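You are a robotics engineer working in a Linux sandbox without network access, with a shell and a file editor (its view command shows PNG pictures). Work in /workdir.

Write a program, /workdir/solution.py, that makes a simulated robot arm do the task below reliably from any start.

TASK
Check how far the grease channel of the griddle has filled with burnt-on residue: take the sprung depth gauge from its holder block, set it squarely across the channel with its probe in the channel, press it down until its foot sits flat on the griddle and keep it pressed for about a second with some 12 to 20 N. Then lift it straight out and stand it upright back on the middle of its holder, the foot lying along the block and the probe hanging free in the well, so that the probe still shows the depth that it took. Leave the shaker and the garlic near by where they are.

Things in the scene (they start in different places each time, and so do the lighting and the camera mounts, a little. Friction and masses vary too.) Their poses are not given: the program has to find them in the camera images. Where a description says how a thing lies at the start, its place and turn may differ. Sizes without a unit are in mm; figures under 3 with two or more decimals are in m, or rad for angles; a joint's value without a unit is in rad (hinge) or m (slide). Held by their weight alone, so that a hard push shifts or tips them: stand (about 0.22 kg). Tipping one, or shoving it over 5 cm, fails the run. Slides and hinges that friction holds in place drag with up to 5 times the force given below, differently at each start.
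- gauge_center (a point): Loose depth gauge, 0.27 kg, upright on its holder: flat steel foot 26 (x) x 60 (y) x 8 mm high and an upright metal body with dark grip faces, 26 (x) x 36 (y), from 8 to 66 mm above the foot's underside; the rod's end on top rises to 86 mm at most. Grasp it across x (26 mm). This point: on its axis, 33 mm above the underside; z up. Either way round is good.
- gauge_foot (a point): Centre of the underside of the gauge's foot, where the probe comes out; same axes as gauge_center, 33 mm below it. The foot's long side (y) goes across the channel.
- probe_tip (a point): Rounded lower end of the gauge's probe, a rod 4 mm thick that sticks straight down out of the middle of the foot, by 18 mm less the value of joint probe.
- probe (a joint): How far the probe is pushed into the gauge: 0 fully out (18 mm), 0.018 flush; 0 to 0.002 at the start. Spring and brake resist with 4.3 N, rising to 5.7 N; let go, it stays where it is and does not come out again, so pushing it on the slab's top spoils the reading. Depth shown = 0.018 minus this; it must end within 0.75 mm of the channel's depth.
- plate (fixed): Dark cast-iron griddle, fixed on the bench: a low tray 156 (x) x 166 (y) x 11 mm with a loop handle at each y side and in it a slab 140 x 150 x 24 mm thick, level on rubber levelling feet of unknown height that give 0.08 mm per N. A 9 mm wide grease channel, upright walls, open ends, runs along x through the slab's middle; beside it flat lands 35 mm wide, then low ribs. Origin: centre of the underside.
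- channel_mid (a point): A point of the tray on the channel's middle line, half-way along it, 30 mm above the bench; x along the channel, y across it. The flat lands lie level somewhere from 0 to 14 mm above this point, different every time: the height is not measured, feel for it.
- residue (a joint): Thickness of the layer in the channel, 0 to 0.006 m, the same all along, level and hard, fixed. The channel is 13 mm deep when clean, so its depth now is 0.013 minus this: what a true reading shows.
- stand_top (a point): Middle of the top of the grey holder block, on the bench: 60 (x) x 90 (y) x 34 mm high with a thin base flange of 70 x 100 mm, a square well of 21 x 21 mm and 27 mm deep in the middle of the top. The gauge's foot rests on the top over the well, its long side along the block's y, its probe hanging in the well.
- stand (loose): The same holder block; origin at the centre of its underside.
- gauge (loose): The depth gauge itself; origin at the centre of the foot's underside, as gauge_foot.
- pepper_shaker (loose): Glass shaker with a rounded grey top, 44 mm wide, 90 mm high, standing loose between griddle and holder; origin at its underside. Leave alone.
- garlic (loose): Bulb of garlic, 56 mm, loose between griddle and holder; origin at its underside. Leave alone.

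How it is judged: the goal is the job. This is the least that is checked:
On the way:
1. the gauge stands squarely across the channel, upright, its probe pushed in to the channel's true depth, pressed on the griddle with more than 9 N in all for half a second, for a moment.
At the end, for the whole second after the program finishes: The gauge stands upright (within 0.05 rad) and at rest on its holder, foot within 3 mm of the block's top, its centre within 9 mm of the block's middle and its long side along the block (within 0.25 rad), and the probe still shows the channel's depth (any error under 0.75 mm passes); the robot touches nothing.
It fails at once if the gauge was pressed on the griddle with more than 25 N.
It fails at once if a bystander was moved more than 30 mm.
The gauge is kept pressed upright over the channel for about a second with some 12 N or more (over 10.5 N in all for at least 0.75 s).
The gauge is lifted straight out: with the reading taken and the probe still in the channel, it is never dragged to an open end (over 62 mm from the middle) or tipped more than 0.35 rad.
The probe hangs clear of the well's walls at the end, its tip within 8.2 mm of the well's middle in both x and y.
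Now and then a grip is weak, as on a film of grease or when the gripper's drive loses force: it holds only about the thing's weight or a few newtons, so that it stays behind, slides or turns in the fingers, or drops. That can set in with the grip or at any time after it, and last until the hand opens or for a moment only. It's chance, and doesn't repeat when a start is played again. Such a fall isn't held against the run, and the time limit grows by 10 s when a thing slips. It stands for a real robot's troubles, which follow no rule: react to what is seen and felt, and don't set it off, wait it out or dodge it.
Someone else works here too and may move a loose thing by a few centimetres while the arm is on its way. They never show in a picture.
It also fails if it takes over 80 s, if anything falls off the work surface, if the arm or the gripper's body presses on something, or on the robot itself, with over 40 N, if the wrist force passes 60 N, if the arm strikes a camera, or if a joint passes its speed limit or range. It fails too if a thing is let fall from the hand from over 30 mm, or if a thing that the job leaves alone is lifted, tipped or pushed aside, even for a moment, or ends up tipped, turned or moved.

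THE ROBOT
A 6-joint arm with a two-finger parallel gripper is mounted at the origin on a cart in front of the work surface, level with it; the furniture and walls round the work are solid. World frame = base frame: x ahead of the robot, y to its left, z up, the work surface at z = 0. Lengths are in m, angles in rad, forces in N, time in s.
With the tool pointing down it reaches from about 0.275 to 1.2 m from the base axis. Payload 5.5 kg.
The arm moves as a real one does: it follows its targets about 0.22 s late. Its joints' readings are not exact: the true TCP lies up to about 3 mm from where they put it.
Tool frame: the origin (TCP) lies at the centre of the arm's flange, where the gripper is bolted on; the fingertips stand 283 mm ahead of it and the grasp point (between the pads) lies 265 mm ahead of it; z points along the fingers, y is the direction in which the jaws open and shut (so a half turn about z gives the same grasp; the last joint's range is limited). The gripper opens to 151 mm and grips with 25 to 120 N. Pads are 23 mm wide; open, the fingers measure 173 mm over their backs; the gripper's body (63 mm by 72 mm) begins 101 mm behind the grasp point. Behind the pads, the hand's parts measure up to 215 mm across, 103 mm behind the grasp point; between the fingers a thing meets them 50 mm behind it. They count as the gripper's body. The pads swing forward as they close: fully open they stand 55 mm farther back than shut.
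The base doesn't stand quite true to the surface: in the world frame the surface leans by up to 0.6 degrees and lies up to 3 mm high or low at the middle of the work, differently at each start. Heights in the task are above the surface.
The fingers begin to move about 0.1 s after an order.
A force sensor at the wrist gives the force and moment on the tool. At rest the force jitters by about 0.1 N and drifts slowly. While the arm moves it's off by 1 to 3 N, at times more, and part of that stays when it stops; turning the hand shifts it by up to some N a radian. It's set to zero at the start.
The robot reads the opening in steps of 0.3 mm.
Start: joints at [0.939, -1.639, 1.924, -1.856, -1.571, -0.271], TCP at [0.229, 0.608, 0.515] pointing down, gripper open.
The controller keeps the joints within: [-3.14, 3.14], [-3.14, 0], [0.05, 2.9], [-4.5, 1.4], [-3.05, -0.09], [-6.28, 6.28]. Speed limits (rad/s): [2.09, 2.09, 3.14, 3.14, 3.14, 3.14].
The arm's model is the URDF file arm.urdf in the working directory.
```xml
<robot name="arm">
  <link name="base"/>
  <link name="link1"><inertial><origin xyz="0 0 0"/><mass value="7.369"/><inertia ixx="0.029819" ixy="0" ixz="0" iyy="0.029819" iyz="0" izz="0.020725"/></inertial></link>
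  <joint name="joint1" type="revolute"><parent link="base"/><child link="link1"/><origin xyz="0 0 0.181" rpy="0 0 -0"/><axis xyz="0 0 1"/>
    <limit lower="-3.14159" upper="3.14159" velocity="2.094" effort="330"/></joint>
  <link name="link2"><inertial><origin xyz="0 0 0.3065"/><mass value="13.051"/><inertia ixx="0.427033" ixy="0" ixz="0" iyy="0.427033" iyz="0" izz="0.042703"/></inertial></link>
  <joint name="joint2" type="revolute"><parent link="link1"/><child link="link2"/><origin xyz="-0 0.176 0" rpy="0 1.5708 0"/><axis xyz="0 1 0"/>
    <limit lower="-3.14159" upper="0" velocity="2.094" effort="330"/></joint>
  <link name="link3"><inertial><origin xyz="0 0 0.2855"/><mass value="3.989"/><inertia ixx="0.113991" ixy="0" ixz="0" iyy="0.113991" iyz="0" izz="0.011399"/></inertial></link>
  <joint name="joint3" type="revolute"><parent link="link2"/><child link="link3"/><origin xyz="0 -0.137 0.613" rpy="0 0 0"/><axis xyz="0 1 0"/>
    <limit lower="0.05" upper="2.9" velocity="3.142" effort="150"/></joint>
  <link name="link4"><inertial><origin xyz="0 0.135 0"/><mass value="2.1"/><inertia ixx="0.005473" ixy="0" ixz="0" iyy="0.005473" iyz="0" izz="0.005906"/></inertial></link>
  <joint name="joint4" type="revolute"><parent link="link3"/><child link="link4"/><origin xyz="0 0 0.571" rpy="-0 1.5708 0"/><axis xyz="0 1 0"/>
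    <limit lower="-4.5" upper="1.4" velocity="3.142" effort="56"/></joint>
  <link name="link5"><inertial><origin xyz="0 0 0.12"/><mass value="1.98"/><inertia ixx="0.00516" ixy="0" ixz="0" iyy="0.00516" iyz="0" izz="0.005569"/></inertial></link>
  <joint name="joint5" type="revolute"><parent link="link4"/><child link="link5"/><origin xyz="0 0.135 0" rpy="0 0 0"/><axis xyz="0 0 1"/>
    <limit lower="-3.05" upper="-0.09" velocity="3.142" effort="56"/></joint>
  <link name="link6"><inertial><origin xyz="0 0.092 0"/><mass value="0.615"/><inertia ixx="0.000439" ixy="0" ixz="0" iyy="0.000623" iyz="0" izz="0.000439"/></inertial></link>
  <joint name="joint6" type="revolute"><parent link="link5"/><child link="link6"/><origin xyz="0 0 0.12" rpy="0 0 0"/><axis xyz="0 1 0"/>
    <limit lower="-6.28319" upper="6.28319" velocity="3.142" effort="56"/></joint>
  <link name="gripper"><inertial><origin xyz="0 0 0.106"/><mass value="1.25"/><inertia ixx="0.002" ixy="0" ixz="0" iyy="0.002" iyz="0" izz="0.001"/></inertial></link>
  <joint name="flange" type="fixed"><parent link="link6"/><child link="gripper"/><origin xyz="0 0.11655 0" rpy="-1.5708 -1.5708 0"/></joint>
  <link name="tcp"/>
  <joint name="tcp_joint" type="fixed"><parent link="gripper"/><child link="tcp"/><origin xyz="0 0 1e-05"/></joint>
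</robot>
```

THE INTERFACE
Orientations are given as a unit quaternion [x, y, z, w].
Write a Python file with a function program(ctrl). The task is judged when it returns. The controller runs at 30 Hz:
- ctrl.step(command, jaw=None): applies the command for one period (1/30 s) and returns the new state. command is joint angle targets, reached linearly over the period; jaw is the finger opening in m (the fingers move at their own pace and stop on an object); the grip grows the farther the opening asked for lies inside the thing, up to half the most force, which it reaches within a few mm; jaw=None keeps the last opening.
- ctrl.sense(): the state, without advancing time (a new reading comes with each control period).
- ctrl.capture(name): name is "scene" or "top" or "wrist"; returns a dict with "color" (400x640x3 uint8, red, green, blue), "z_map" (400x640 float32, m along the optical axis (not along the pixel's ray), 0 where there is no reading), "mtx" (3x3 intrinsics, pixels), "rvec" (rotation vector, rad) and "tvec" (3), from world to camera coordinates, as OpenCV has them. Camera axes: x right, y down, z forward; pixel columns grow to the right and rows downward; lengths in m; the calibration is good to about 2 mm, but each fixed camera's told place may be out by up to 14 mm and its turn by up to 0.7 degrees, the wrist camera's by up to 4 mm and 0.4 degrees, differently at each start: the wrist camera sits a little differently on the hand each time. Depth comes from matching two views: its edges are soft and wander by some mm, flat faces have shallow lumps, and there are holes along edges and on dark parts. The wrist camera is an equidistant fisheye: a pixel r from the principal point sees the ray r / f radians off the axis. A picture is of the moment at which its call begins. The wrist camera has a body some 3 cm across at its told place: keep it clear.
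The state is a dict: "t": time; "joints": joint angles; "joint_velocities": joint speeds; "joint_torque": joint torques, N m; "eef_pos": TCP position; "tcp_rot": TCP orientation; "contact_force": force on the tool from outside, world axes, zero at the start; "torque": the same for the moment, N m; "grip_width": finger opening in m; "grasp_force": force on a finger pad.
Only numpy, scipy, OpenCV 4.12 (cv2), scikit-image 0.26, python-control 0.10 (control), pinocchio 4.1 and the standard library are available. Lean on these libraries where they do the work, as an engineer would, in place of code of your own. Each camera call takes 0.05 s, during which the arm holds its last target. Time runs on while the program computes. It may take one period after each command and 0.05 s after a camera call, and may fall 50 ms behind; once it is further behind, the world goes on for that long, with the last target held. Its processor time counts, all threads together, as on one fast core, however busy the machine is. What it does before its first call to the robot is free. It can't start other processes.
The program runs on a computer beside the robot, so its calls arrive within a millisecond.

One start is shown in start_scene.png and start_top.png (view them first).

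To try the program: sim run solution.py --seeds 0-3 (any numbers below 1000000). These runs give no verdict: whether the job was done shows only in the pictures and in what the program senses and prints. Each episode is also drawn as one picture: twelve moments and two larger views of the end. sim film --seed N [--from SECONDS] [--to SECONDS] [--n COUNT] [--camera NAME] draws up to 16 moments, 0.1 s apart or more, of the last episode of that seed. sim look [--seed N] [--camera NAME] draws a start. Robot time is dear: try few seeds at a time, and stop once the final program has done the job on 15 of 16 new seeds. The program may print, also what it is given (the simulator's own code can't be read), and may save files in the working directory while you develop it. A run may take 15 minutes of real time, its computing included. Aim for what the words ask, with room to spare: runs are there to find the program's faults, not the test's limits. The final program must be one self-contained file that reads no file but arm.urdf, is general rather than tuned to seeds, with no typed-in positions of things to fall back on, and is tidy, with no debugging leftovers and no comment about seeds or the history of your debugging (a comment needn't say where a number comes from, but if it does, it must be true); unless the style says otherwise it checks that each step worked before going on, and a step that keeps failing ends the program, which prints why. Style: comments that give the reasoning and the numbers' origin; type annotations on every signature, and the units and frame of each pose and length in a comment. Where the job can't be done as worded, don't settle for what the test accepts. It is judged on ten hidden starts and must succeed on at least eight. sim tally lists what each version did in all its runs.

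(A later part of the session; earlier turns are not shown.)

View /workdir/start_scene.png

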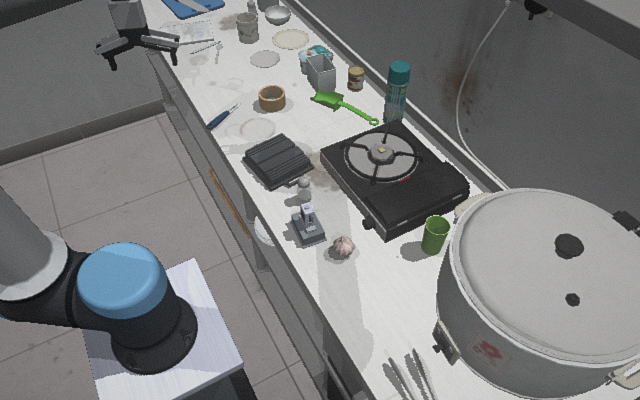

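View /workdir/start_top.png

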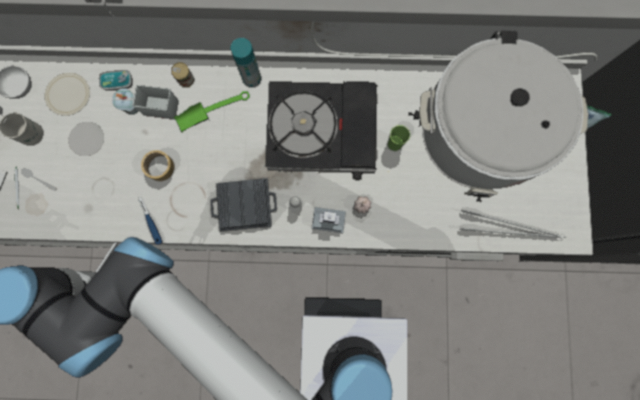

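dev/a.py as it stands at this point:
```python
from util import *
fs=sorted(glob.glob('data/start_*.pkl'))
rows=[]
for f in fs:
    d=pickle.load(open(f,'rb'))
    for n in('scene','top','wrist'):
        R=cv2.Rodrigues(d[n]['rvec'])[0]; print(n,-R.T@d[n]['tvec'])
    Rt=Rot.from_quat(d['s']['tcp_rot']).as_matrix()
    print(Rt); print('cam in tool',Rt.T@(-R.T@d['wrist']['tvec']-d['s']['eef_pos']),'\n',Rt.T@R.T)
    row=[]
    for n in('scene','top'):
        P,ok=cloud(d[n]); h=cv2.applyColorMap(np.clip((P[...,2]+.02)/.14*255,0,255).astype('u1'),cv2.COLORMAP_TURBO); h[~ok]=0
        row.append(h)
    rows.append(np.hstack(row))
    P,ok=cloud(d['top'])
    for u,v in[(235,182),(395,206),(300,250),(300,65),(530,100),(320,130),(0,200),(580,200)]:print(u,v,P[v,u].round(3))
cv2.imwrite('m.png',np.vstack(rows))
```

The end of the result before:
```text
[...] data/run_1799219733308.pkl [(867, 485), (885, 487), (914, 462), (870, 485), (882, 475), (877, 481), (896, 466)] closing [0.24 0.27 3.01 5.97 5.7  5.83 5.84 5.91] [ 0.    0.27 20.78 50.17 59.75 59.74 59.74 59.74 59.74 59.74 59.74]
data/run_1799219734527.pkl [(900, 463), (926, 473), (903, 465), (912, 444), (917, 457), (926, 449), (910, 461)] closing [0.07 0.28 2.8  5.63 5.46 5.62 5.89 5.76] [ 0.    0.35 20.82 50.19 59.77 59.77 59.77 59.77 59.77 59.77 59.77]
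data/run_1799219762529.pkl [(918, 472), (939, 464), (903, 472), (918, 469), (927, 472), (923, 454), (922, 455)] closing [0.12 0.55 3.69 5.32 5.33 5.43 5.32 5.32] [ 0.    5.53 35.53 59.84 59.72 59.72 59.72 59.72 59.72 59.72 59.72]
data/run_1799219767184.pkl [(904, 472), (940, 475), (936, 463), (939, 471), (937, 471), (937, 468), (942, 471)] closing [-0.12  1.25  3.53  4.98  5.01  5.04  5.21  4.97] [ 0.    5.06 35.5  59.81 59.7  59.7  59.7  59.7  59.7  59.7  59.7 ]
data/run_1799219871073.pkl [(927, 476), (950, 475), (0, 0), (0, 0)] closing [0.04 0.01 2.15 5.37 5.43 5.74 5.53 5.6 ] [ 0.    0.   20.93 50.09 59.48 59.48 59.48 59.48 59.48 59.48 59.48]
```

```bash
cd /workdir; cat > solution.py <<'E'
"""Take a depth reading in the griddle's grease channel and put the gauge back on its holder.

Units are m, rad, N and s. "World" is the robot's base frame. "Tool" is the flange frame: z along
the fingers, y along the jaws, and the wrist camera on its +x side. A pose is a pinocchio SE3 that
maps a thing's own frame (as the task defines it) into the frame named in the comment. The gauge's
own frame is at its foot, the holder's on its top.

The probe has only 2.5 mm of room on each side in the channel, less than the errors of the arm and
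of the cameras' mounts. So gauge and channel are measured in the same wrist depth picture, where
those errors cancel, and heights are finally settled by force. Colour is not used: shadows hide
the edges of the dark griddle.
"""
from __future__ import annotations

from dataclasses import dataclass
from typing import Any, Callable, Sequence

import cv2
import numpy as np
import pinocchio as pin
from scipy import ndimage, optimize
from scipy.spatial.transform import Rotation

Array = np.ndarray
Pose = pin.SE3

DT = 1 / 30                     # s, control period
UP = np.array([0.0, 0.0, 1.0])  # z axis

# Sizes from the task's description, m.
GAUGE_BOXES = (((0, 0, 0.004), (0.013, 0.030, 0.004)),  # foot, body: centre and half sizes,
               ((0, 0, 0.037), (0.013, 0.018, 0.029)))  # gauge's frame
GAUGE_WIDTH = 0.026
GAUGE_TOP = 0.066               # the body's top, over the foot's underside
PROBE_LENGTH = 0.018
ROD_END = 0.086 - PROBE_LENGTH  # the rod's end with the probe fully out, over the foot's underside
HOLDER_HEIGHT = 0.034
CHANNEL_HALF = 0.0045
GRASP_POINT = 0.265             # along tool z
PAD_HALF = 0.0115               # along tool x
GAUGE_WEIGHT = 0.27 * 9.81      # N
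COLLAR_TOP = 0.070              # m over the foot's underside; seen in depth pictures, round the rod

# The grasp is 10 mm over the gauge's centre point, so that it hangs upright in a weak grip and can
# slide up by some mm before the rod reaches the hand, 50 mm behind the grasp point.
GRASP_HEIGHT = 0.043  # m over the foot's underside
# Tool pose in the gauge's frame: fingers down, jaws along its x, camera on its +y side.
GRIP = Pose(np.array([[0.0, 1.0, 0.0], [1.0, 0.0, 0.0], [0.0, 0.0, -1.0]]),
            (GRASP_HEIGHT + GRASP_POINT) * UP)
JAW_OPEN = 0.070      # m: 22 mm of room on each side of the gauge
JAW_SHUT = 0.010      # m: far enough inside the gauge for the full grip
CARRY_HEIGHT = 0.145  # m, foot over bench: the probe's tip clears the 90 mm shaker by 37 mm
LOOK_HEIGHT = 0.070   # m over the grasp pose: the fingertips clear the rod's highest by 9 mm
PRESS_FORCE = 16.0    # N, the middle of the 12 to 20 N asked for
PRESS_TIME = 1.2      # s
TRIAL_FORCE = 12.0    # N, well over the few N that a weak grip bears
READING_DOUBT = 0.0015  # m: three times the scatter between rod and channel as the camera sees them
TRIES = 4             # for each step

# Outlines to look for in a height map. A zone is (lowest and highest height over the bench, inner
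# and outer rectangle's x by y size in the thing's frame), m. The zones round a thing keep some mm
# clear of it, because depth edges are soft.
Zone = tuple[float, float, tuple[float, float], tuple[float, float]]
GRIDDLE: tuple[Zone, ...] = ((0.020, 0.055, (0.0, 0.0), (0.100, 0.110)),
                             (0.020, 0.055, (0.100, 0.110), (0.140, 0.150)),
                             (-0.02, 0.020, (0.152, 0.162), (0.180, 0.190)))
HOLDER: tuple[Zone, ...] = ((0.024, 0.050, (0.036, 0.046), (0.060, 0.090)),
                            (-0.02, 0.018, (0.076, 0.106), (0.096, 0.126)))
GAUGE: tuple[Zone, ...] = ((0.080, 0.120, (0.0, 0.0), (0.024, 0.034)),)
ALL_YAWS = np.arange(-np.pi / 2, np.pi / 2, 0.15)  # rad; each outline is the same either way round
GOOD_MATCH = 0.75  # true outlines reach about 0.9 or more


class Failure(Exception):
    """A step that cannot be completed; the message says why."""


class Dropped(Exception):
    """The fingers are shut but the gauge is not between them."""


# -------------------------------------------------------------------------------------- geometry

def upright(position: Array, yaw: float = 0.0) -> Pose:
    """Level pose at `position` (m), turned by `yaw` (rad) about z; in the frame of `position`."""
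    return Pose(pin.exp3(yaw * UP), np.array(position, dtype=float))


def lean_of(plane: Array) -> Array:
    """Rotation that lays the x and y axes into the nearly level `plane` z = a x + b y + c."""
    return pin.exp3(np.array([plane[1], -plane[0], 0.0]))


def yaw_of(pose: Pose) -> float:
    """Heading (rad) of the pose's x axis in its parent frame."""
    return float(np.arctan2(pose.rotation[1, 0], pose.rotation[0, 0]))


def half_turn(angle: float) -> float:
    """`angle` (rad) folded into +-pi/2: gauge, holder and griddle are the same either way round."""
    return (angle + np.pi / 2) % np.pi - np.pi / 2


def raised(pose: Pose, height: float) -> Pose:
    """`pose` (world) moved straight up by `height` (m)."""
    return Pose(pose.rotation, pose.translation + height * UP)


def into(pose: Pose, points: Array) -> Array:
    """`points` (n x 3, m, in the pose's parent frame) expressed in the pose's own frame."""
    return (points - pose.translation) @ pose.rotation


def gauge_distance(points: Array) -> Array:
    """Signed distance (m) of `points` (... x 3, m, gauge's frame) from its foot and body."""
    gaps = [np.abs(points - centre) - half for centre, half in GAUGE_BOXES]
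    return np.min([np.linalg.norm(np.maximum(gap, 0), axis=-1) + np.minimum(gap.max(axis=-1), 0)
                   for gap in gaps], axis=0)


def slipped(pose: Pose, aside: float, up: float, turn: float = 0.0) -> Pose:
    """The gauge's `pose` (tool) after sliding along its y and z (m) and turning (rad) on the pads."""
    rotation, pivot = pin.exp3(np.array([turn, 0.0, 0.0])), GRASP_HEIGHT * UP
    return pose * Pose(rotation, pivot - rotation @ pivot + np.array([0.0, aside, up]))


# ------------------------------------------------------------------------------------ perception

@dataclass
class Scan:
    """One depth picture as a point cloud."""
    points: Array  # n x 3, m, world
    eye: Array     # the camera's place, m, world

    @staticmethod
    def of(picture: dict[str, Array], fisheye: bool) -> Scan:
        """Back-project every pixel that has a reading."""
        mtx, depth = picture["mtx"], picture["z_map"]
        row, col = np.nonzero(depth)
        x, y = (col - mtx[0, 2]) / mtx[0, 0], (row - mtx[1, 2]) / mtx[1, 1]
        if fisheye:  # equidistant: the distance from the principal point is the ray's angle
            angle = np.maximum(np.hypot(x, y), 1e-9)
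            stretch = np.tan(angle) / angle
            x, y = x * stretch, y * stretch
        to_camera = cv2.Rodrigues(picture["rvec"])[0]
        eye = -to_camera.T @ picture["tvec"]
        rays = np.column_stack([x, y, np.ones_like(x)])
        return Scan(rays * depth[row, col, None] @ to_camera + eye, eye)

    def around(self, centre: Array, reach: float) -> Array:
        """Points (m, world) within `reach` (m) of `centre` (m, world) in both x and y."""
        p = self.points
        return p[(np.abs(p[:, 0] - centre[0]) < reach) & (np.abs(p[:, 1] - centre[1]) < reach)]


def fit_bench(points: Array) -> Array:
    """The bench's plane z = a x + b y + c (m, world), as (a, b, c), from `points` (m, world)."""
    near = points[np.abs(points[:, 2]) < 0.035][::5]  # m: lean, height and camera errors together
    if len(near) < 100:
        raise Failure("the bench is not in the picture")
    design = np.column_stack([near[:, :2], np.ones(len(near))])
    keep = np.abs(near[:, 2] - np.percentile(near[:, 2], 35)) < 0.015
    for tolerance in (0.010, 0.006, 0.004, 0.004):  # m; sheds the things that lie on it
        plane = np.linalg.lstsq(design[keep], near[keep, 2], rcond=None)[0]
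        keep = np.abs(design @ plane - near[:, 2]) < tolerance
    return plane


class HeightMap:
    """Heights over the bench on a world grid, in which outlines are searched."""
    CELL = 0.004  # m, a little over one pixel of the top camera

    def __init__(self, points: Array, ceiling: float) -> None:
        """Grid `points` (m, world), leaving out those over `ceiling` (m over the bench)."""
        self.bench = fit_bench(points)
        height = points[:, 2] - points[:, :2] @ self.bench[:2] - self.bench[2]
        keep = height < ceiling
        self.corner = points[keep, :2].min(axis=0)  # m, world
        cells = np.rint((points[keep, :2] - self.corner) / self.CELL).astype(int)
        self.height = np.full(cells.max(axis=0) + 1, -np.inf, np.float32)
        np.maximum.at(self.height, tuple(cells.T), height[keep].astype(np.float32))

    def find(self, zones: Sequence[Zone], yaws: Array) -> Pose | None:
        """Best pose (world, on the bench) of an outline among `yaws` (rad); None if none is good.

        The match is the mean over the zones of the share of seen cells with the right height, so
        hidden parts don't count against a place unless more than half of a zone is hidden.
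        """
        reach = int(max(np.hypot(*zone[3]) for zone in zones) / 2 / self.CELL) + 1
        x, y = np.mgrid[-reach:reach + 1, -reach:reach + 1] * self.CELL
        seen = np.isfinite(self.height).astype(np.float32)
        bands = [((self.height > z[0]) & (self.height < z[1])).astype(np.float32) for z in zones]
        best, pose = GOOD_MATCH, None
        for yaw in yaws:
            across = 2 * np.abs(x * np.cos(yaw) + y * np.sin(yaw))
            along = 2 * np.abs(y * np.cos(yaw) - x * np.sin(yaw))
            match = np.zeros_like(seen)
            for band, (_, _, inner, outer) in zip(bands, zones):
                mask = ((across < outer[0]) & (along < outer[1])
                        & ((across >= inner[0]) | (along >= inner[1])))
                kernel = (mask / mask.sum()).astype(np.float32)
                right, visible = (cv2.filter2D(image, -1, kernel, borderType=cv2.BORDER_CONSTANT)
                                  for image in (band, seen))
                match += right / np.maximum(visible, 0.5) / len(zones)
            if match.max() > best:
                best, cell = match.max(), np.unravel_index(match.argmax(), match.shape)
                xy = self.corner + np.array(cell) * self.CELL
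                pose = Pose(lean_of(self.bench) @ pin.exp3(yaw * UP),
                            np.append(xy, xy @ self.bench[:2] + self.bench[2]))
        return pose


def fit_block(scan: Scan, guess: Pose, half: tuple[float, float], drop: float) -> Pose | None:
    """Pose (world) of the middle of a standing block's top, from its silhouette; None if no fit.

    `half` is the top's half size and `drop` its height over its surroundings (m); `guess` (world)
    must be good to about 6 mm. A soft depth edge is true at half its height, so each pixel above
    that level should be a ray that meets the block's upper half, and no other pixel should.
    """
    local, eye = into(guess, scan.around(guess.translation, 0.09)), into(guess, scan.eye)
    face = np.all(np.abs(local) < (*half, 0.006), axis=1)
    if face.sum() < 100:
        return None
    top = np.median(local[face, 2])
    local = local[local[:, 2] < top + 0.004]  # higher things hide the block: they say nothing
    hit = local[:, 2] > top - drop / 2
    levels = top - np.linspace(0, drop / 2, 3)[:, None, None]
    tracks = eye[:2] + (local[:, :2] - eye[:2]) * (eye[2] - levels) / (eye[2] - local[:, 2:])

    def outside(values: Array, rays: Array) -> Array:
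        """By how much (m) each ray misses the block at x, y, yaw = `values` (frame of `guess`)."""
        turned = (rays - values[:2]) @ pin.exp3(values[2] * UP)[:2, :2]
        return (np.abs(turned) - half).max(axis=2).min(axis=0)

    def misfit(values: Array, rays: Array, hits: Array, blur: float) -> Array:
        """The silhouette, softened by `blur` (m), less what the pixels show."""
        return 0.5 - 0.5 * np.tanh(outside(values, rays) / blur) - hits

    place = np.zeros(3)
    for blur in (0.004, 0.0014):  # m; first wide to catch the edges, then about a pixel
        edge = np.abs(outside(place, tracks)) < 2.5 * blur
        if edge.sum() < 50:
            return None
        fit = optimize.least_squares(misfit, place, args=(tracks[:, edge], hit[edge], blur),
                                     x_scale=[0.001, 0.001, 0.03], ftol=1e-4, max_nfev=20)
        place = fit.x
    if np.mean(np.abs(fit.fun) < 0.5) < 0.8:  # a true fit has over 0.9 of the edge pixels right
        return None
    return guess * upright(np.array([place[0], place[1], top]), place[2])


def find_standing(scan: Scan, support: Pose) -> Pose:
    """Pose (world) of the gauge that stands within 5 cm of the middle of `support` (world)."""
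    local = into(support, scan.around(support.translation, 0.05))
    top = local[np.abs(local[:, 2] - GAUGE_TOP) < 0.003]
    if len(top) > 200:  # the body's top covers about 1000 pixels
        middle = np.append(np.median(top[:, :2], axis=0), GAUGE_TOP)
        for turn in (0.0, 0.4, -0.4):  # rad
            found = fit_block(scan, support * upright(middle, turn), GAUGE_BOXES[1][1][:2], 0.060)
            if found is not None:
                return found * upright(-GAUGE_TOP * UP)
    raise Failure("the gauge does not stand upright where it should be")


def search_held(points: Array) -> Pose:
    """Rough pose (tool) of the held gauge: of all ways to have slipped, the one on most `points`.

    `points` (m, tool) are those from the plane between the pads.
    """
    few = points[::len(points) // 200 + 1]
    slides = np.mgrid[0:1, -0.012:0.0121:0.003, -0.036:0.0211:0.003].reshape(3, -1).T  # m, gauge
    most, best = 0.0, GRIP.inverse()
    for turn in np.arange(-0.6, 0.61, 0.1):  # rad
        pose = slipped(GRIP.inverse(), 0.0, 0.0, turn)
        distance = gauge_distance(into(pose, few) - slides[:, None])
        votes = np.exp(-(distance / 0.002) ** 2).sum(axis=1)
        if votes.max() > most:
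            most, best = votes.max(), pose * upright(slides[votes.argmax()])
    return best


def fit_held(points: Array, guess: Pose, may_turn: bool) -> Pose | None:
    """Refine the held gauge's pose (tool) on `points` (m, tool); None if they don't show it.

    The fit uses what the camera sees as clean faces: the near end of the body, the near strip of
    its top and the foot's shoulder.
    """
    def misfit(values: Array, start: Pose, faces: Array, noise: float) -> Array:
        """Distances, in units of `noise` (m), of `faces` (m, tool) from the slipped gauge."""
        return gauge_distance(into(slipped(start, *values), faces)) / noise

    pose, scale = guess, [0.001, 0.001, 0.03][:3 if may_turn else 2]
    for noise in (0.0015, 0.0007):  # m; the second is the wrist camera's depth noise
        local = into(pose, points)
        faces = points[(local[:, 1] > 0.010) & (gauge_distance(local) < 3 * noise)]
        if len(faces) < 150:
            return None
        fit = optimize.least_squares(misfit, np.zeros(len(scale)), args=(pose, faces, noise),
                                     loss="soft_l1", x_scale=scale, ftol=1e-4)
        pose = slipped(pose, *fit.x)
    local = into(pose, points)
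    body = (np.abs(gauge_distance(local)) < 0.0015) & (local[:, 2] > 0.012)
    return pose if body.sum() > 400 else None  # the body covers about 1400 of these pixels


def read_rod(points: Array) -> float:
    """How far (m) the probe sticks out, from the rod's end among `points` (m, gauge's frame).

    Good to about 0.5 mm. While the rod is within the collar, the longest it can be is returned.
    """
    rod = points[(np.hypot(points[:, 0], points[:, 1]) < 0.006) & (points[:, 2] < 0.090), 2]
    end = np.sort(rod)[-10:-2].mean() if len(rod) > 20 else 0.0  # some ten pixels, less outliers
    return PROBE_LENGTH - (float(end) - ROD_END if end > COLLAR_TOP + 0.002 else 0.0)


def fit_channel(scan: Scan, guess: Pose) -> tuple[Pose, float] | None:
    """The channel's middle at the lands' level (world, z normal to them) and its depth (m).

    Each ray is followed to the lands' plane. One that enters the channel there goes on to the
    floor or to the far wall, which gives a depth profile that holds in a slanting view too.
    `guess` (world) must be good to about 8 mm; None if no channel is there.
    """
    local, eye = into(guess, scan.around(guess.translation, 0.1)), into(guess, scan.eye)
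    local = local[np.all(np.abs(local) < (0.058, 0.030, 0.020), axis=1)]  # short of ends and ribs
    if len(local) < 1000:
        return None
    design = np.column_stack([local[:, :2], np.ones(len(local))])
    lands = np.abs(local[:, 2] - np.median(local[:, 2])) < 0.003
    for _ in range(2):
        plane = np.linalg.lstsq(design[lands], local[lands, 2], rcond=None)[0]
        lands = np.abs(design @ plane - local[:, 2]) < 0.002
    sunk = design @ plane - local[:, 2]
    slant = (local[:, :2] - eye[:2]) / (eye[2] - local[:, 2:])  # sideways run per unit of descent
    entry = local[:, :2] - slant * sunk[:, None]
    deep = sunk > 0.004
    if deep.sum() < 100:
        return None
    run = float(np.median(slant[deep, 1]))
    grid = np.arange(-0.012, 0.012, 0.0001)  # m across the channel
    to_wall = (CHANNEL_HALF - grid * np.copysign(1, run)) / max(abs(run), 1e-3)

    def misfit(values: Array) -> Array:
        """Depth errors (mm) of a channel with offset (m), turn (rad) and depth (m) = `values`."""
        profile = np.where(np.abs(grid) < CHANNEL_HALF, np.minimum(values[2], to_wall), 0)
        soft = ndimage.gaussian_filter1d(profile, 8)  # 0.8 mm, about one pixel
        return 1000 * (np.interp(entry[:, 1] - values[0] - values[1] * entry[:, 0], grid, soft) - sunk)

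    turn, offset = np.polyfit(entry[deep, 0], entry[deep, 1], 1)
    fit = optimize.least_squares(misfit, [offset, turn, 0.010], loss="soft_l1", ftol=1e-4,
                                 x_scale=[0.001, 0.02, 0.001], max_nfev=25)
    offset, turn, depth = fit.x
    if not 0.005 < depth < 0.016 or np.mean(np.abs(fit.fun[deep]) < 2.5) < 0.6:  # 7-13 mm is real
        return None
    middle = np.array([0.0, offset, plane[1] * offset + plane[2]])
    return guess * Pose(lean_of(plane) @ pin.exp3(np.arctan(turn) * UP), middle), float(depth)


# ----------------------------------------------------------------------------------------- robot

class Robot:
    """Cartesian motion and sensing on top of the joint controller."""

    def __init__(self, ctrl: Any) -> None:
        self.model = pin.buildModelFromUrdf("arm.urdf")
        self.data = self.model.createData()
        self.frame = self.model.getFrameId("tcp")
        self.ctrl = ctrl
        self.state = ctrl.sense()
        self.joints = np.array(self.state["joints"])  # rad, last command
        self.target = self.tool                       # last commanded tool pose, world
        self.jaw = JAW_OPEN                           # m, commanded opening
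        self.camera_error = np.zeros(3)               # m, tool: seeming less true place of things

    @property
    def tool(self) -> Pose:
        """Measured tool pose, world."""
        return Pose(Rotation.from_quat(self.state["tcp_rot"]).as_matrix(),
                    np.array(self.state["eef_pos"]))

    @property
    def force(self) -> Array:
        """Wrist force, N, world."""
        return np.array(self.state["contact_force"])

    def step(self, target: Pose) -> None:
        """Command the tool pose `target` (world), close to the last one, for one period."""
        joints = self.joints.copy()
        for _ in range(10):  # Newton's method, from the last command so as to keep its posture
            pin.framesForwardKinematics(self.model, self.data, joints)
            error = pin.log6(self.data.oMf[self.frame].actInv(target)).vector
            if np.abs(error).max() < 1e-7:
                break
            jacobian = pin.computeFrameJacobian(self.model, self.data, joints, self.frame)
            joints += np.linalg.solve(jacobian, error)
        if (np.abs(error).max() > 1e-4
                or np.any(np.abs(joints - self.joints) > 0.8 * DT * self.model.velocityLimit)
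                or np.any(joints < self.model.lowerPositionLimit)
                or np.any(joints > self.model.upperPositionLimit)):
            raise Failure("the way leads beyond a joint's range or speed")
        self.joints, self.target = joints, target
        self.state = self.ctrl.step(joints, self.jaw)
        if self.jaw == JAW_SHUT and self.state["grip_width"] < GAUGE_WIDTH - 0.008:
            raise Dropped

    def wait(self, seconds: float) -> Array:
        """Hold the target; returns the mean wrist force meanwhile (N, world)."""
        forces = []
        for _ in range(max(1, round(seconds / DT))):
            self.step(self.target)
            forces.append(self.force)
        return np.mean(forces, axis=0)

    def settle(self) -> None:
        """Wait until the lagging arm has come to rest, a second at most."""
        for _ in range(30):
            before = self.tool.translation.copy()
            self.step(self.target)
            now = self.tool.translation.copy()
            # A pressing arm stays up to about 1 mm short of its target, hence the test of speed.
            if (np.linalg.norm(now - self.target.translation) < 0.002
                    and np.linalg.norm(now - before) < 0.0015 * DT):
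                return

    def move(self, goal: Pose, speed: float = 0.4, guard: float = 20.0) -> bool:
        """Move the tool straight to `goal` (world), at `speed` (m/s) at most.

        Stops and returns False if the wrist force changes by more than `guard` (N).
        """
        start, free = self.target, self.force
        shift = goal.translation - start.translation
        turn = pin.log3(goal.rotation @ start.rotation.T)
        length, angle = np.linalg.norm(shift), np.linalg.norm(turn)
        # A minimum-jerk move peaks at 1.875 L/T and 5.8 L/T^2. Kept to 0.6 m/s^2 and 1 rad/s, it
        # adds little to the load on the grip.
        seconds = max(1.875 * length / speed, np.sqrt(5.8 * length / 0.6), 1.875 * angle, 0.1)
        for u in np.linspace(0, 1, int(seconds / DT) + 2)[1:]:
            part = u ** 3 * (10 - 15 * u + 6 * u * u)
            self.step(Pose(pin.exp3(part * turn) @ start.rotation, start.translation + part * shift))
            if np.linalg.norm(self.force - free) > guard:
                for _ in range(3):  # take back most of the lag, within the joints' speed limits
                    self.step(Pose.Interpolate(self.target, self.tool, 0.25))
                return False
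        return True

    def go(self, goal: Pose, speed: float = 0.4) -> None:
        """Move to `goal` (world) along a way that should be free, at `speed` (m/s) at most."""
        if not self.move(goal, speed):
            raise Failure("the hand met an obstacle")

    def go_over(self, goal: Pose) -> None:
        """Go to `goal` (world), making any larger sideways move at the higher of the two levels."""
        gap = goal.translation - self.target.translation
        if np.linalg.norm(gap[:2]) > 0.004 and abs(gap[2]) > 0.002:
            self.go(raised(self.target, gap[2]) if gap[2] > 0 else raised(goal, -gap[2]))
        self.go(goal)

    def lower(self, distance: float, speed: float, free: Array, limit: float) -> bool:
        """Creep down by `distance` (m) at `speed` (m/s); True if stopped by a touch.

        A touch is an upward force of `limit` (N) over `free` (N, world) in two readings running.
        """
        start, count = self.target, 0
        for gone in np.linspace(0, max(distance, 0.0), int(max(distance, 0.0) / speed / DT) + 2)[1:]:
            self.step(raised(start, -gone))
            count = count + 1 if self.force[2] - free[2] > limit else 0
            if count == 2:  # take back the lag, or the arm would go on pushing
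                self.step(raised(self.target, self.tool.translation[2] - self.target.translation[2]))
                return True
        return False

    def set_jaw(self, opening: float) -> None:
        """Order `opening` (m) and wait until the fingers have stopped, two seconds at most."""
        self.jaw = opening
        self.wait(0.2)  # they start 0.1 s after the order
        for _ in range(18):
            before = self.state["grip_width"]
            self.wait(0.1)
            if abs(self.state["grip_width"] - before) < 0.0002:
                return

    def grip(self) -> None:
        """Close on the gauge, slowly at the end.

        The pads swing forward as they close: at full speed they would knock the gauge onto its
        support with over 20 N.
        """
        self.jaw = GAUGE_WIDTH + 0.008
        self.wait(0.25)
        while self.jaw > GAUGE_WIDTH - 0.008:
            self.jaw -= 0.025 * DT  # 25 mm/s
            self.step(self.target)
        self.set_jaw(JAW_SHUT)

    def scan(self) -> Scan:
        """Wrist depth picture, taken at rest."""
        self.settle()
        scan = Scan.of(self.ctrl.capture("wrist"), fisheye=True)
        error = self.tool.rotation @ self.camera_error
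        return Scan(scan.points - error, scan.eye - error)

    def calibrate_camera(self) -> None:
        """Take the wrist camera's sideways error from where it sees the open pads."""
        points = self.scan().points
        local = into(self.tool, points)
        behind = np.abs(local[:, 1]) - self.state["grip_width"] / 2  # m from a pad's face
        pads = local[(np.abs(local[:, 0]) < 0.025) & (np.abs(behind - 0.005) < 0.015)
                     & (np.abs(local[:, 2] - GRASP_POINT + 0.008) < 0.012)]
        sides = [side * pads[side * pads[:, 1] > 0, 1] for side in (1, -1)]
        if min(map(len, sides)) > 50:  # else the told place, good to 4 mm, has to do
            faces = [np.percentile(side, 20) for side in sides]
            near_edge = np.percentile(pads[:, 0], 98)
            self.camera_error[:2] += (near_edge - PAD_HALF, (faces[0] - faces[1]) / 2)


# ------------------------------------------------------------------------------------------- job

Support = Callable[[Scan], Pose]  # gives the pose (world) of the surface that the gauge stands on


class Job:
    """The steps of the job and what has been found out so far."""

    def __init__(self, ctrl: Any) -> None:
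        self.robot = Robot(ctrl)
        self.channel = Pose.Identity()  # middle of the channel at the lands' level, world
        self.holder = Pose.Identity()   # middle of the holder's top, world
        self.held = GRIP.inverse()      # the gauge, or its place in the empty hand, tool
        self.depth = 0.0                # m, the channel's depth as the camera sees it
        self.shown = PROBE_LENGTH       # m, how far the probe sticks out, as the camera sees it
        self.free = np.zeros(3)         # N, world: wrist force with the gauge hanging free
        self.pressed = False            # whether the reading has been taken

    def say(self, text: str) -> None:
        """Print `text` with the time."""
        print(f"{self.robot.state['t']:5.1f} s  {text}")

    def tool_for(self, place: Pose, height: float) -> Pose:
        """Tool pose (world) that puts the gauge's foot `height` (m) over `place` (world)."""
        return raised(place, height) * self.held.inverse()

    def foot_on(self, place: Pose) -> Pose:
        """The held gauge's pose in the frame of `place` (world)."""
        return place.actInv(self.robot.tool * self.held)

    def foot_over(self, place: Pose) -> float:
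        """Height (m) of the held gauge's foot over `place` (world)."""
        return float(self.foot_on(place).translation[2])

    def travel(self, place: Pose) -> None:
        """Unless the hand is over `place` (world), rise straight up and go there, high up."""
        robot = self.robot
        foot = (robot.target * self.held).translation.copy()
        if np.linalg.norm(foot[:2] - place.translation[:2]) > 0.03:
            level = self.holder.translation[2] - HOLDER_HEIGHT + CARRY_HEIGHT  # m, world z
            if foot[2] < level - 0.003:
                robot.go(raised(robot.target, level - foot[2]))
            robot.go(self.tool_for(place, level - place.translation[2]))

    def survey(self) -> Pose:
        """Find holder and griddle roughly, from above; returns the griddle's pose (world)."""
        for _ in range(TRIES):
            points = Scan.of(self.robot.ctrl.capture("top"), fisheye=False).points
            in_reach = (points[:, 0] > 0.275) & (np.hypot(points[:, 0], points[:, 1]) < 1.2)
            heights = HeightMap(points[in_reach & (points[:, 2] > -0.04)], ceiling=0.15)
            griddle = heights.find(GRIDDLE, ALL_YAWS[np.abs(ALL_YAWS) < 0.85])  # nearly square
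            holder = heights.find(HOLDER + GAUGE, ALL_YAWS)
            if griddle is not None and holder is not None:
                self.holder = raised(holder, HOLDER_HEIGHT)
                return griddle
        raise Failure("the top camera shows no griddle, or no holder with a gauge")

    def find_channel(self, griddle: Pose) -> None:
        """Measure the channel from close by with the empty hand; `griddle` (world) is rough."""
        self.travel(griddle)
        self.robot.calibrate_camera()
        for _ in range(TRIES):
            scan = self.robot.scan()
            heights = HeightMap(scan.around(griddle.translation, 0.15), ceiling=0.08)
            slab = heights.find(GRIDDLE, yaw_of(griddle) + np.arange(-0.2, 0.21, 0.05)) or griddle
            for turn in (0.0, np.pi / 2):  # the outline leaves open which way the channel runs
                middle = upright(slab.translation + 0.037 * UP, half_turn(yaw_of(slab) + turn))
                found = fit_channel(scan, middle)  # the lands are 30 to 44 mm high
                if found is not None:
                    self.channel, self.depth = found
                    self.say(f"channel found; it looks {self.depth * 1000:.1f} mm deep")
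                    return
        raise Failure("no channel is to be seen in the griddle")

    def on_holder(self, scan: Scan) -> Pose:
        """The holder's top (world), which may have been moved, from `scan` or further pictures."""
        for _ in range(TRIES):
            heights = HeightMap(scan.around(self.holder.translation, 0.16), ceiling=0.055)
            rough = heights.find(HOLDER, ALL_YAWS)
            if rough is not None:
                top = fit_block(scan, raised(rough, HOLDER_HEIGHT), (0.030, 0.045), HOLDER_HEIGHT)
                if top is not None:
                    self.holder = top
                    return top
            self.robot.go(raised(self.robot.target, 0.04))  # from higher up the hand hides less
            scan = self.robot.scan()
        raise Failure("the holder is not to be seen")

    def on_griddle(self, _: Scan) -> Pose:
        """The lands (world); the griddle is fixed."""
        return self.channel

    def find_held(self, scan: Scan) -> bool:
        """Update the gauge's pose in the hand and its reading; True if it has not slipped."""
        tool, before = self.robot.tool, self.held
        local = into(tool, scan.around(tool.translation, 0.25))
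        local = local[np.all(np.abs(local - GRASP_POINT * UP) < (0.06, 0.008, 0.08), axis=1)]
        found = fit_held(local, search_held(local), may_turn=True)
        if found is None:
            raise Dropped
        turned = pin.log3(before.rotation.T @ found.rotation)[0]  # rad
        steady = abs(turned) < 0.025  # the fit errs by up to 0.016 rad: keep the turn that is known
        if steady:
            found = fit_held(local, slipped(found, 0.0, 0.0, -turned), may_turn=False) or found
        self.held, self.shown = found, read_rod(into(found, local))
        slid = np.linalg.norm(found.act(GRASP_HEIGHT * UP) - before.act(GRASP_HEIGHT * UP))  # m
        if steady and slid < 0.002:
            return True
        self.say(f"the gauge is {slid * 1000:.1f} mm and {turned:.2f} rad off its place in the hand")
        return False

    def push(self, base: Pose, force: float, seconds: float) -> bool:
        """Keep the foot pressed on `base` (world) with `force` (N); False if the grip gives.

        The speed is proportional to the force still missing. The gain, 0.2 mm/s per N, with about
        10 N/mm of stiffness and 0.22 s of lag, settles with hardly any overshoot.
        """
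        robot, kept = self.robot, 0.0
        for _ in range(round((seconds + 7.0) / DT)):
            load = robot.force[2] - self.free[2]
            kept = kept + DT if abs(load - force) < 2.5 else 0.0
            if kept >= seconds:
                return True
            if -self.foot_over(base) > 0.0015 + load / 4000:  # m; thrice the give of the rubber feet
                break
            robot.step(raised(robot.target, -0.0002 * (force - load) * DT))
        self.say(f"the grip gives at {load:.1f} N")
        return False

    def grasp(self, support: Support) -> Pose:
        """Grip the standing gauge with the open hand; returns the pose of its support (world).

        It may be moved at any time, so the hand comes down only when a fresh picture shows the
        gauge under it, and closes only when another shows it between the pads.
        """
        robot = self.robot
        self.held = GRIP.inverse()
        for _ in range(3 * TRIES):
            scan = robot.scan()
            base = support(scan)
            gauge = find_standing(scan, base)
            off = self.foot_on(gauge)
            over = raised(gauge, LOOK_HEIGHT) * GRIP
            if np.linalg.norm(off.translation[:2]) > 0.008 or abs(yaw_of(off)) > 0.2:
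                robot.go_over(over)
            elif off.translation[2] > 0.02:
                if not robot.move(gauge * GRIP, speed=0.09, guard=6.0):
                    self.say("the fingers touched something on the way down")
                    robot.go_over(over)
            else:
                robot.go(gauge * GRIP)
                robot.settle()
                self.free = robot.wait(0.15) - GAUGE_WEIGHT * UP
                robot.grip()
                self.find_held(robot.scan())
                return base
        raise Failure("the fingers could not be brought around the gauge")

    def lift(self, base: Pose) -> bool:
        """Lift the gauge a little off `base` (world); if it slips, set it back and return False.

        At 5 mm the probe is still in the well or channel, so that it slides back into place.
        """
        robot = self.robot
        robot.go(raised(robot.target, 0.005 - self.foot_over(base)), speed=0.025)
        if self.find_held(robot.scan()):
            return True
        robot.lower(self.foot_over(base) + 0.0005, 0.005, self.free, 4.0)
        robot.settle()
        return False

    def take(self, support: Support) -> None:
        """Grip the standing gauge anew until the grip bears a trial push and lifts it."""
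        for _ in range(TRIES):
            if self.robot.jaw != JAW_OPEN:
                self.robot.set_jaw(JAW_OPEN)
            base = self.grasp(support)
            if self.push(base, TRIAL_FORCE, 0.1) and self.lift(base):
                self.say("gauge taken")
                return
        raise Failure("the grip stays too weak")

    def insert(self) -> None:
        """Bring the probe into the channel, feeling that it doesn't land beside it."""
        robot = self.robot
        self.travel(self.channel)
        for aside in (0.0, 0.0, 0.003, -0.003):  # m across: a second look first, then either side
            robot.go_over(self.tool_for(self.channel, self.shown + 0.010))
            scan = robot.scan()
            self.find_held(scan)
            found = fit_channel(scan, self.channel)
            if found is not None:  # its turn is better known from the unhindered first picture
                self.channel = Pose(self.channel.rotation, found[0].translation)
            aim = self.channel * upright(np.array([0.0, aside, 0.0]))
            robot.go_over(self.tool_for(aim, self.shown + 0.0025))
            robot.settle()
            self.free = robot.wait(0.25)
            # To 4.5 mm under the lands, short of any floor; 2 N is half of what moves the probe.
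            if not robot.lower(0.007, 0.004, self.free, 2.0):
                return
            self.find_held(robot.scan())
            if self.foot_over(self.channel) < self.shown - 0.0045:  # it slid down to the floor
                return
            self.say("the probe touched beside the channel")
        raise Failure("the probe does not go into the channel")

    def press(self) -> None:
        """Press the foot flat on the lands and keep it there; the probe is in the channel."""
        robot = self.robot
        for _ in range(TRIES):
            # The probe resists with 5.7 N at most, so 7.5 N means that the foot is down.
            robot.lower(self.foot_over(self.channel) - 0.0015, 0.005, self.free, 7.5)
            firm = self.push(self.channel, PRESS_FORCE, PRESS_TIME)
            if firm:
                robot.go(raised(robot.target, 0.001))  # ease off before looking
            self.find_held(robot.scan())
            foot = self.foot_on(self.channel)
            tilt = np.hypot(*foot.rotation[:2, 2])  # rad; 0.02 lifts the foot's middle by 0.6 mm
            seated = foot.translation[2] < 0.0015
            if firm and seated and tilt < 0.02 and self.shown < self.depth + READING_DOUBT:
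                self.pressed = True
                self.say(f"pressed; the gauge shows {self.shown * 1000:.1f} mm")
                return
            if seated:  # it stands by itself, and flat once it is let go
                robot.set_jaw(JAW_OPEN)
                self.grasp(self.on_griddle)
            else:  # it is poised on its probe: the fingers open too little for it to topple
                robot.jaw = GAUGE_WIDTH + 0.005
                robot.wait(0.13)
                robot.set_jaw(JAW_SHUT)
                self.find_held(robot.scan())
                robot.go(raised(robot.target, 0.010), speed=0.025)
                self.insert()
        raise Failure("the gauge could not be kept pressed flat on the griddle")

    def set_down(self) -> None:
        """Lower the held gauge onto the middle of its holder, let go and draw back."""
        robot = self.robot
        self.travel(self.holder)
        for _ in range(3 * TRIES):
            scan = robot.scan()
            self.find_held(scan)
            holder = self.on_holder(scan)
            if self.foot_over(holder) < self.shown - 0.003:  # it slid down into the well
                break
            goal = self.tool_for(holder, self.shown + 0.0035)
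            there = np.linalg.norm(goal.translation - robot.target.translation) < 0.003
            robot.go_over(goal)
            if there:  # else look again, from just over the well
                robot.settle()
                self.free = robot.wait(0.2)
                if not robot.lower(0.0055, 0.004, self.free, 1.5):  # a push would spoil the reading
                    break
                self.say("something touched at the mouth of the well")
        else:
            raise Failure("the probe does not go into the well")
        if not robot.lower(self.foot_over(holder) - 0.002, 0.008, self.free, 2.0):
            robot.lower(0.005, 0.003, self.free, 2.0)
        robot.settle()
        self.find_held(robot.scan())
        if self.foot_over(holder) > 0.003:
            raise Failure("the gauge does not sit down on its holder")
        robot.set_jaw(JAW_OPEN)
        robot.go(raised(robot.target, LOOK_HEIGHT), speed=0.15)

    def stands_well(self) -> bool:
        """Whether the gauge, under the open hand, stands on the middle of its holder."""
        scan = self.robot.scan()
        holder = self.on_holder(scan)
        off = holder.actInv(find_standing(scan, holder))
        aside, turn = np.linalg.norm(off.translation[:2]), abs(half_turn(yaw_of(off)))
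        self.say(f"gauge on its holder, {aside * 1000:.1f} mm and {turn:.2f} rad off its middle")
        return bool(aside < 0.004 and turn < 0.12)  # half of what is allowed

    def after_drop(self) -> Support:
        """Open the hand and bring it over the fallen gauge; returns what that should stand on."""
        robot = self.robot
        self.say("the gauge is out of the hand")
        foot = (robot.tool * self.held).translation.copy()
        self.held = GRIP.inverse()
        robot.set_jaw(JAW_OPEN)
        for place, support in ((self.holder, self.on_holder), (self.channel, self.on_griddle)):
            if np.linalg.norm(foot[:2] - place.translation[:2]) < 0.04:
                robot.go_over(raised(place, LOOK_HEIGHT) * GRIP)
                return support
        raise Failure("the gauge fell on the way; that drives its probe in, which cannot be undone")

    def spoiled(self) -> bool:
        """Whether the probe is pushed in farther than the channel would push it."""
        return self.shown < self.depth - READING_DOUBT

    def run(self) -> None:
        """The whole job; it starts over from where the gauge stands if that is lost or left askew."""
        self.find_channel(self.survey())
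        self.travel(self.holder)
        self.robot.go(raised(self.holder, LOOK_HEIGHT) * GRIP)
        support = self.on_holder
        for _ in range(TRIES):
            try:
                self.take(support)
                if not self.pressed and not self.spoiled():
                    self.insert()
                    self.press()
                    if not self.lift(self.channel):
                        self.take(self.on_griddle)
                self.set_down()
                support = self.on_holder
                if self.stands_well():
                    break
            except Dropped:
                support = self.after_drop()
        else:
            raise Failure("the gauge could not be brought to stand on the middle of its holder")
        if self.spoiled() or not self.pressed:
            raise Failure(f"the reading is spoiled: the gauge shows {self.shown * 1000:.1f} mm")
        self.say(f"done; the gauge shows {self.shown * 1000:.1f} mm")


def program(ctrl: Any) -> None:
    """Do the job, or print why it could not be done."""
    cv2.setNumThreads(1)  # all threads' time counts, so more of them gain nothing
    job = Job(ctrl)
    try:
        job.run()
    except Failure as reason:
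        job.say(f"gave up: {reason}")
E
cat > dev/i.py <<'E'
import sys; sys.path.insert(0,'.')
from solution import *
import pickle,glob
np.set_printoptions(precision=1,suppress=True)
print(bool(Pose.Identity()))
for f in sorted(glob.glob('data/run_*.pkl')):
    L,P=pickle.load(open(f,'rb')); p=P[1]; s=p['s']
    T=Pose(Rotation.from_quat(s['tcp_rot']).as_matrix(),s['eef_pos']); local=into(T,Scan.of(p,True).points)
    behind = np.abs(local[:, 1]) - s["grip_width"] / 2
    pads = local[(np.abs(local[:, 0]) < 0.025) & (np.abs(behind - 0.005) < 0.015)& (np.abs(local[:, 2] - GRASP_POINT + 0.008) < 0.012)]
    print(np.percentile(pads[:,0],[90,98,100])*1000)
E
python dev/i.py; python -m pyflakes solution.py 2>&1 | head; awk 'length>102' solution.py
```

```text
True
[8.8 9.2 9.7]
[8.3 8.7 9.3]
[8.7 9.1 9.6]
[ 9.8 10.2 10.6]
[10.9 11.3 11.8]
[13.7 14.1 14.3]
[11.  11.5 11.8]
[11.7 12.1 13. ]
[10.6 11.  11.5]
[10.3 10.7 10.9]
[10.3 10.8 11.1]
        return 1000 * (np.interp(entry[:, 1] - values[0] - values[1] * entry[:, 0], grid, soft) - sunk)
```

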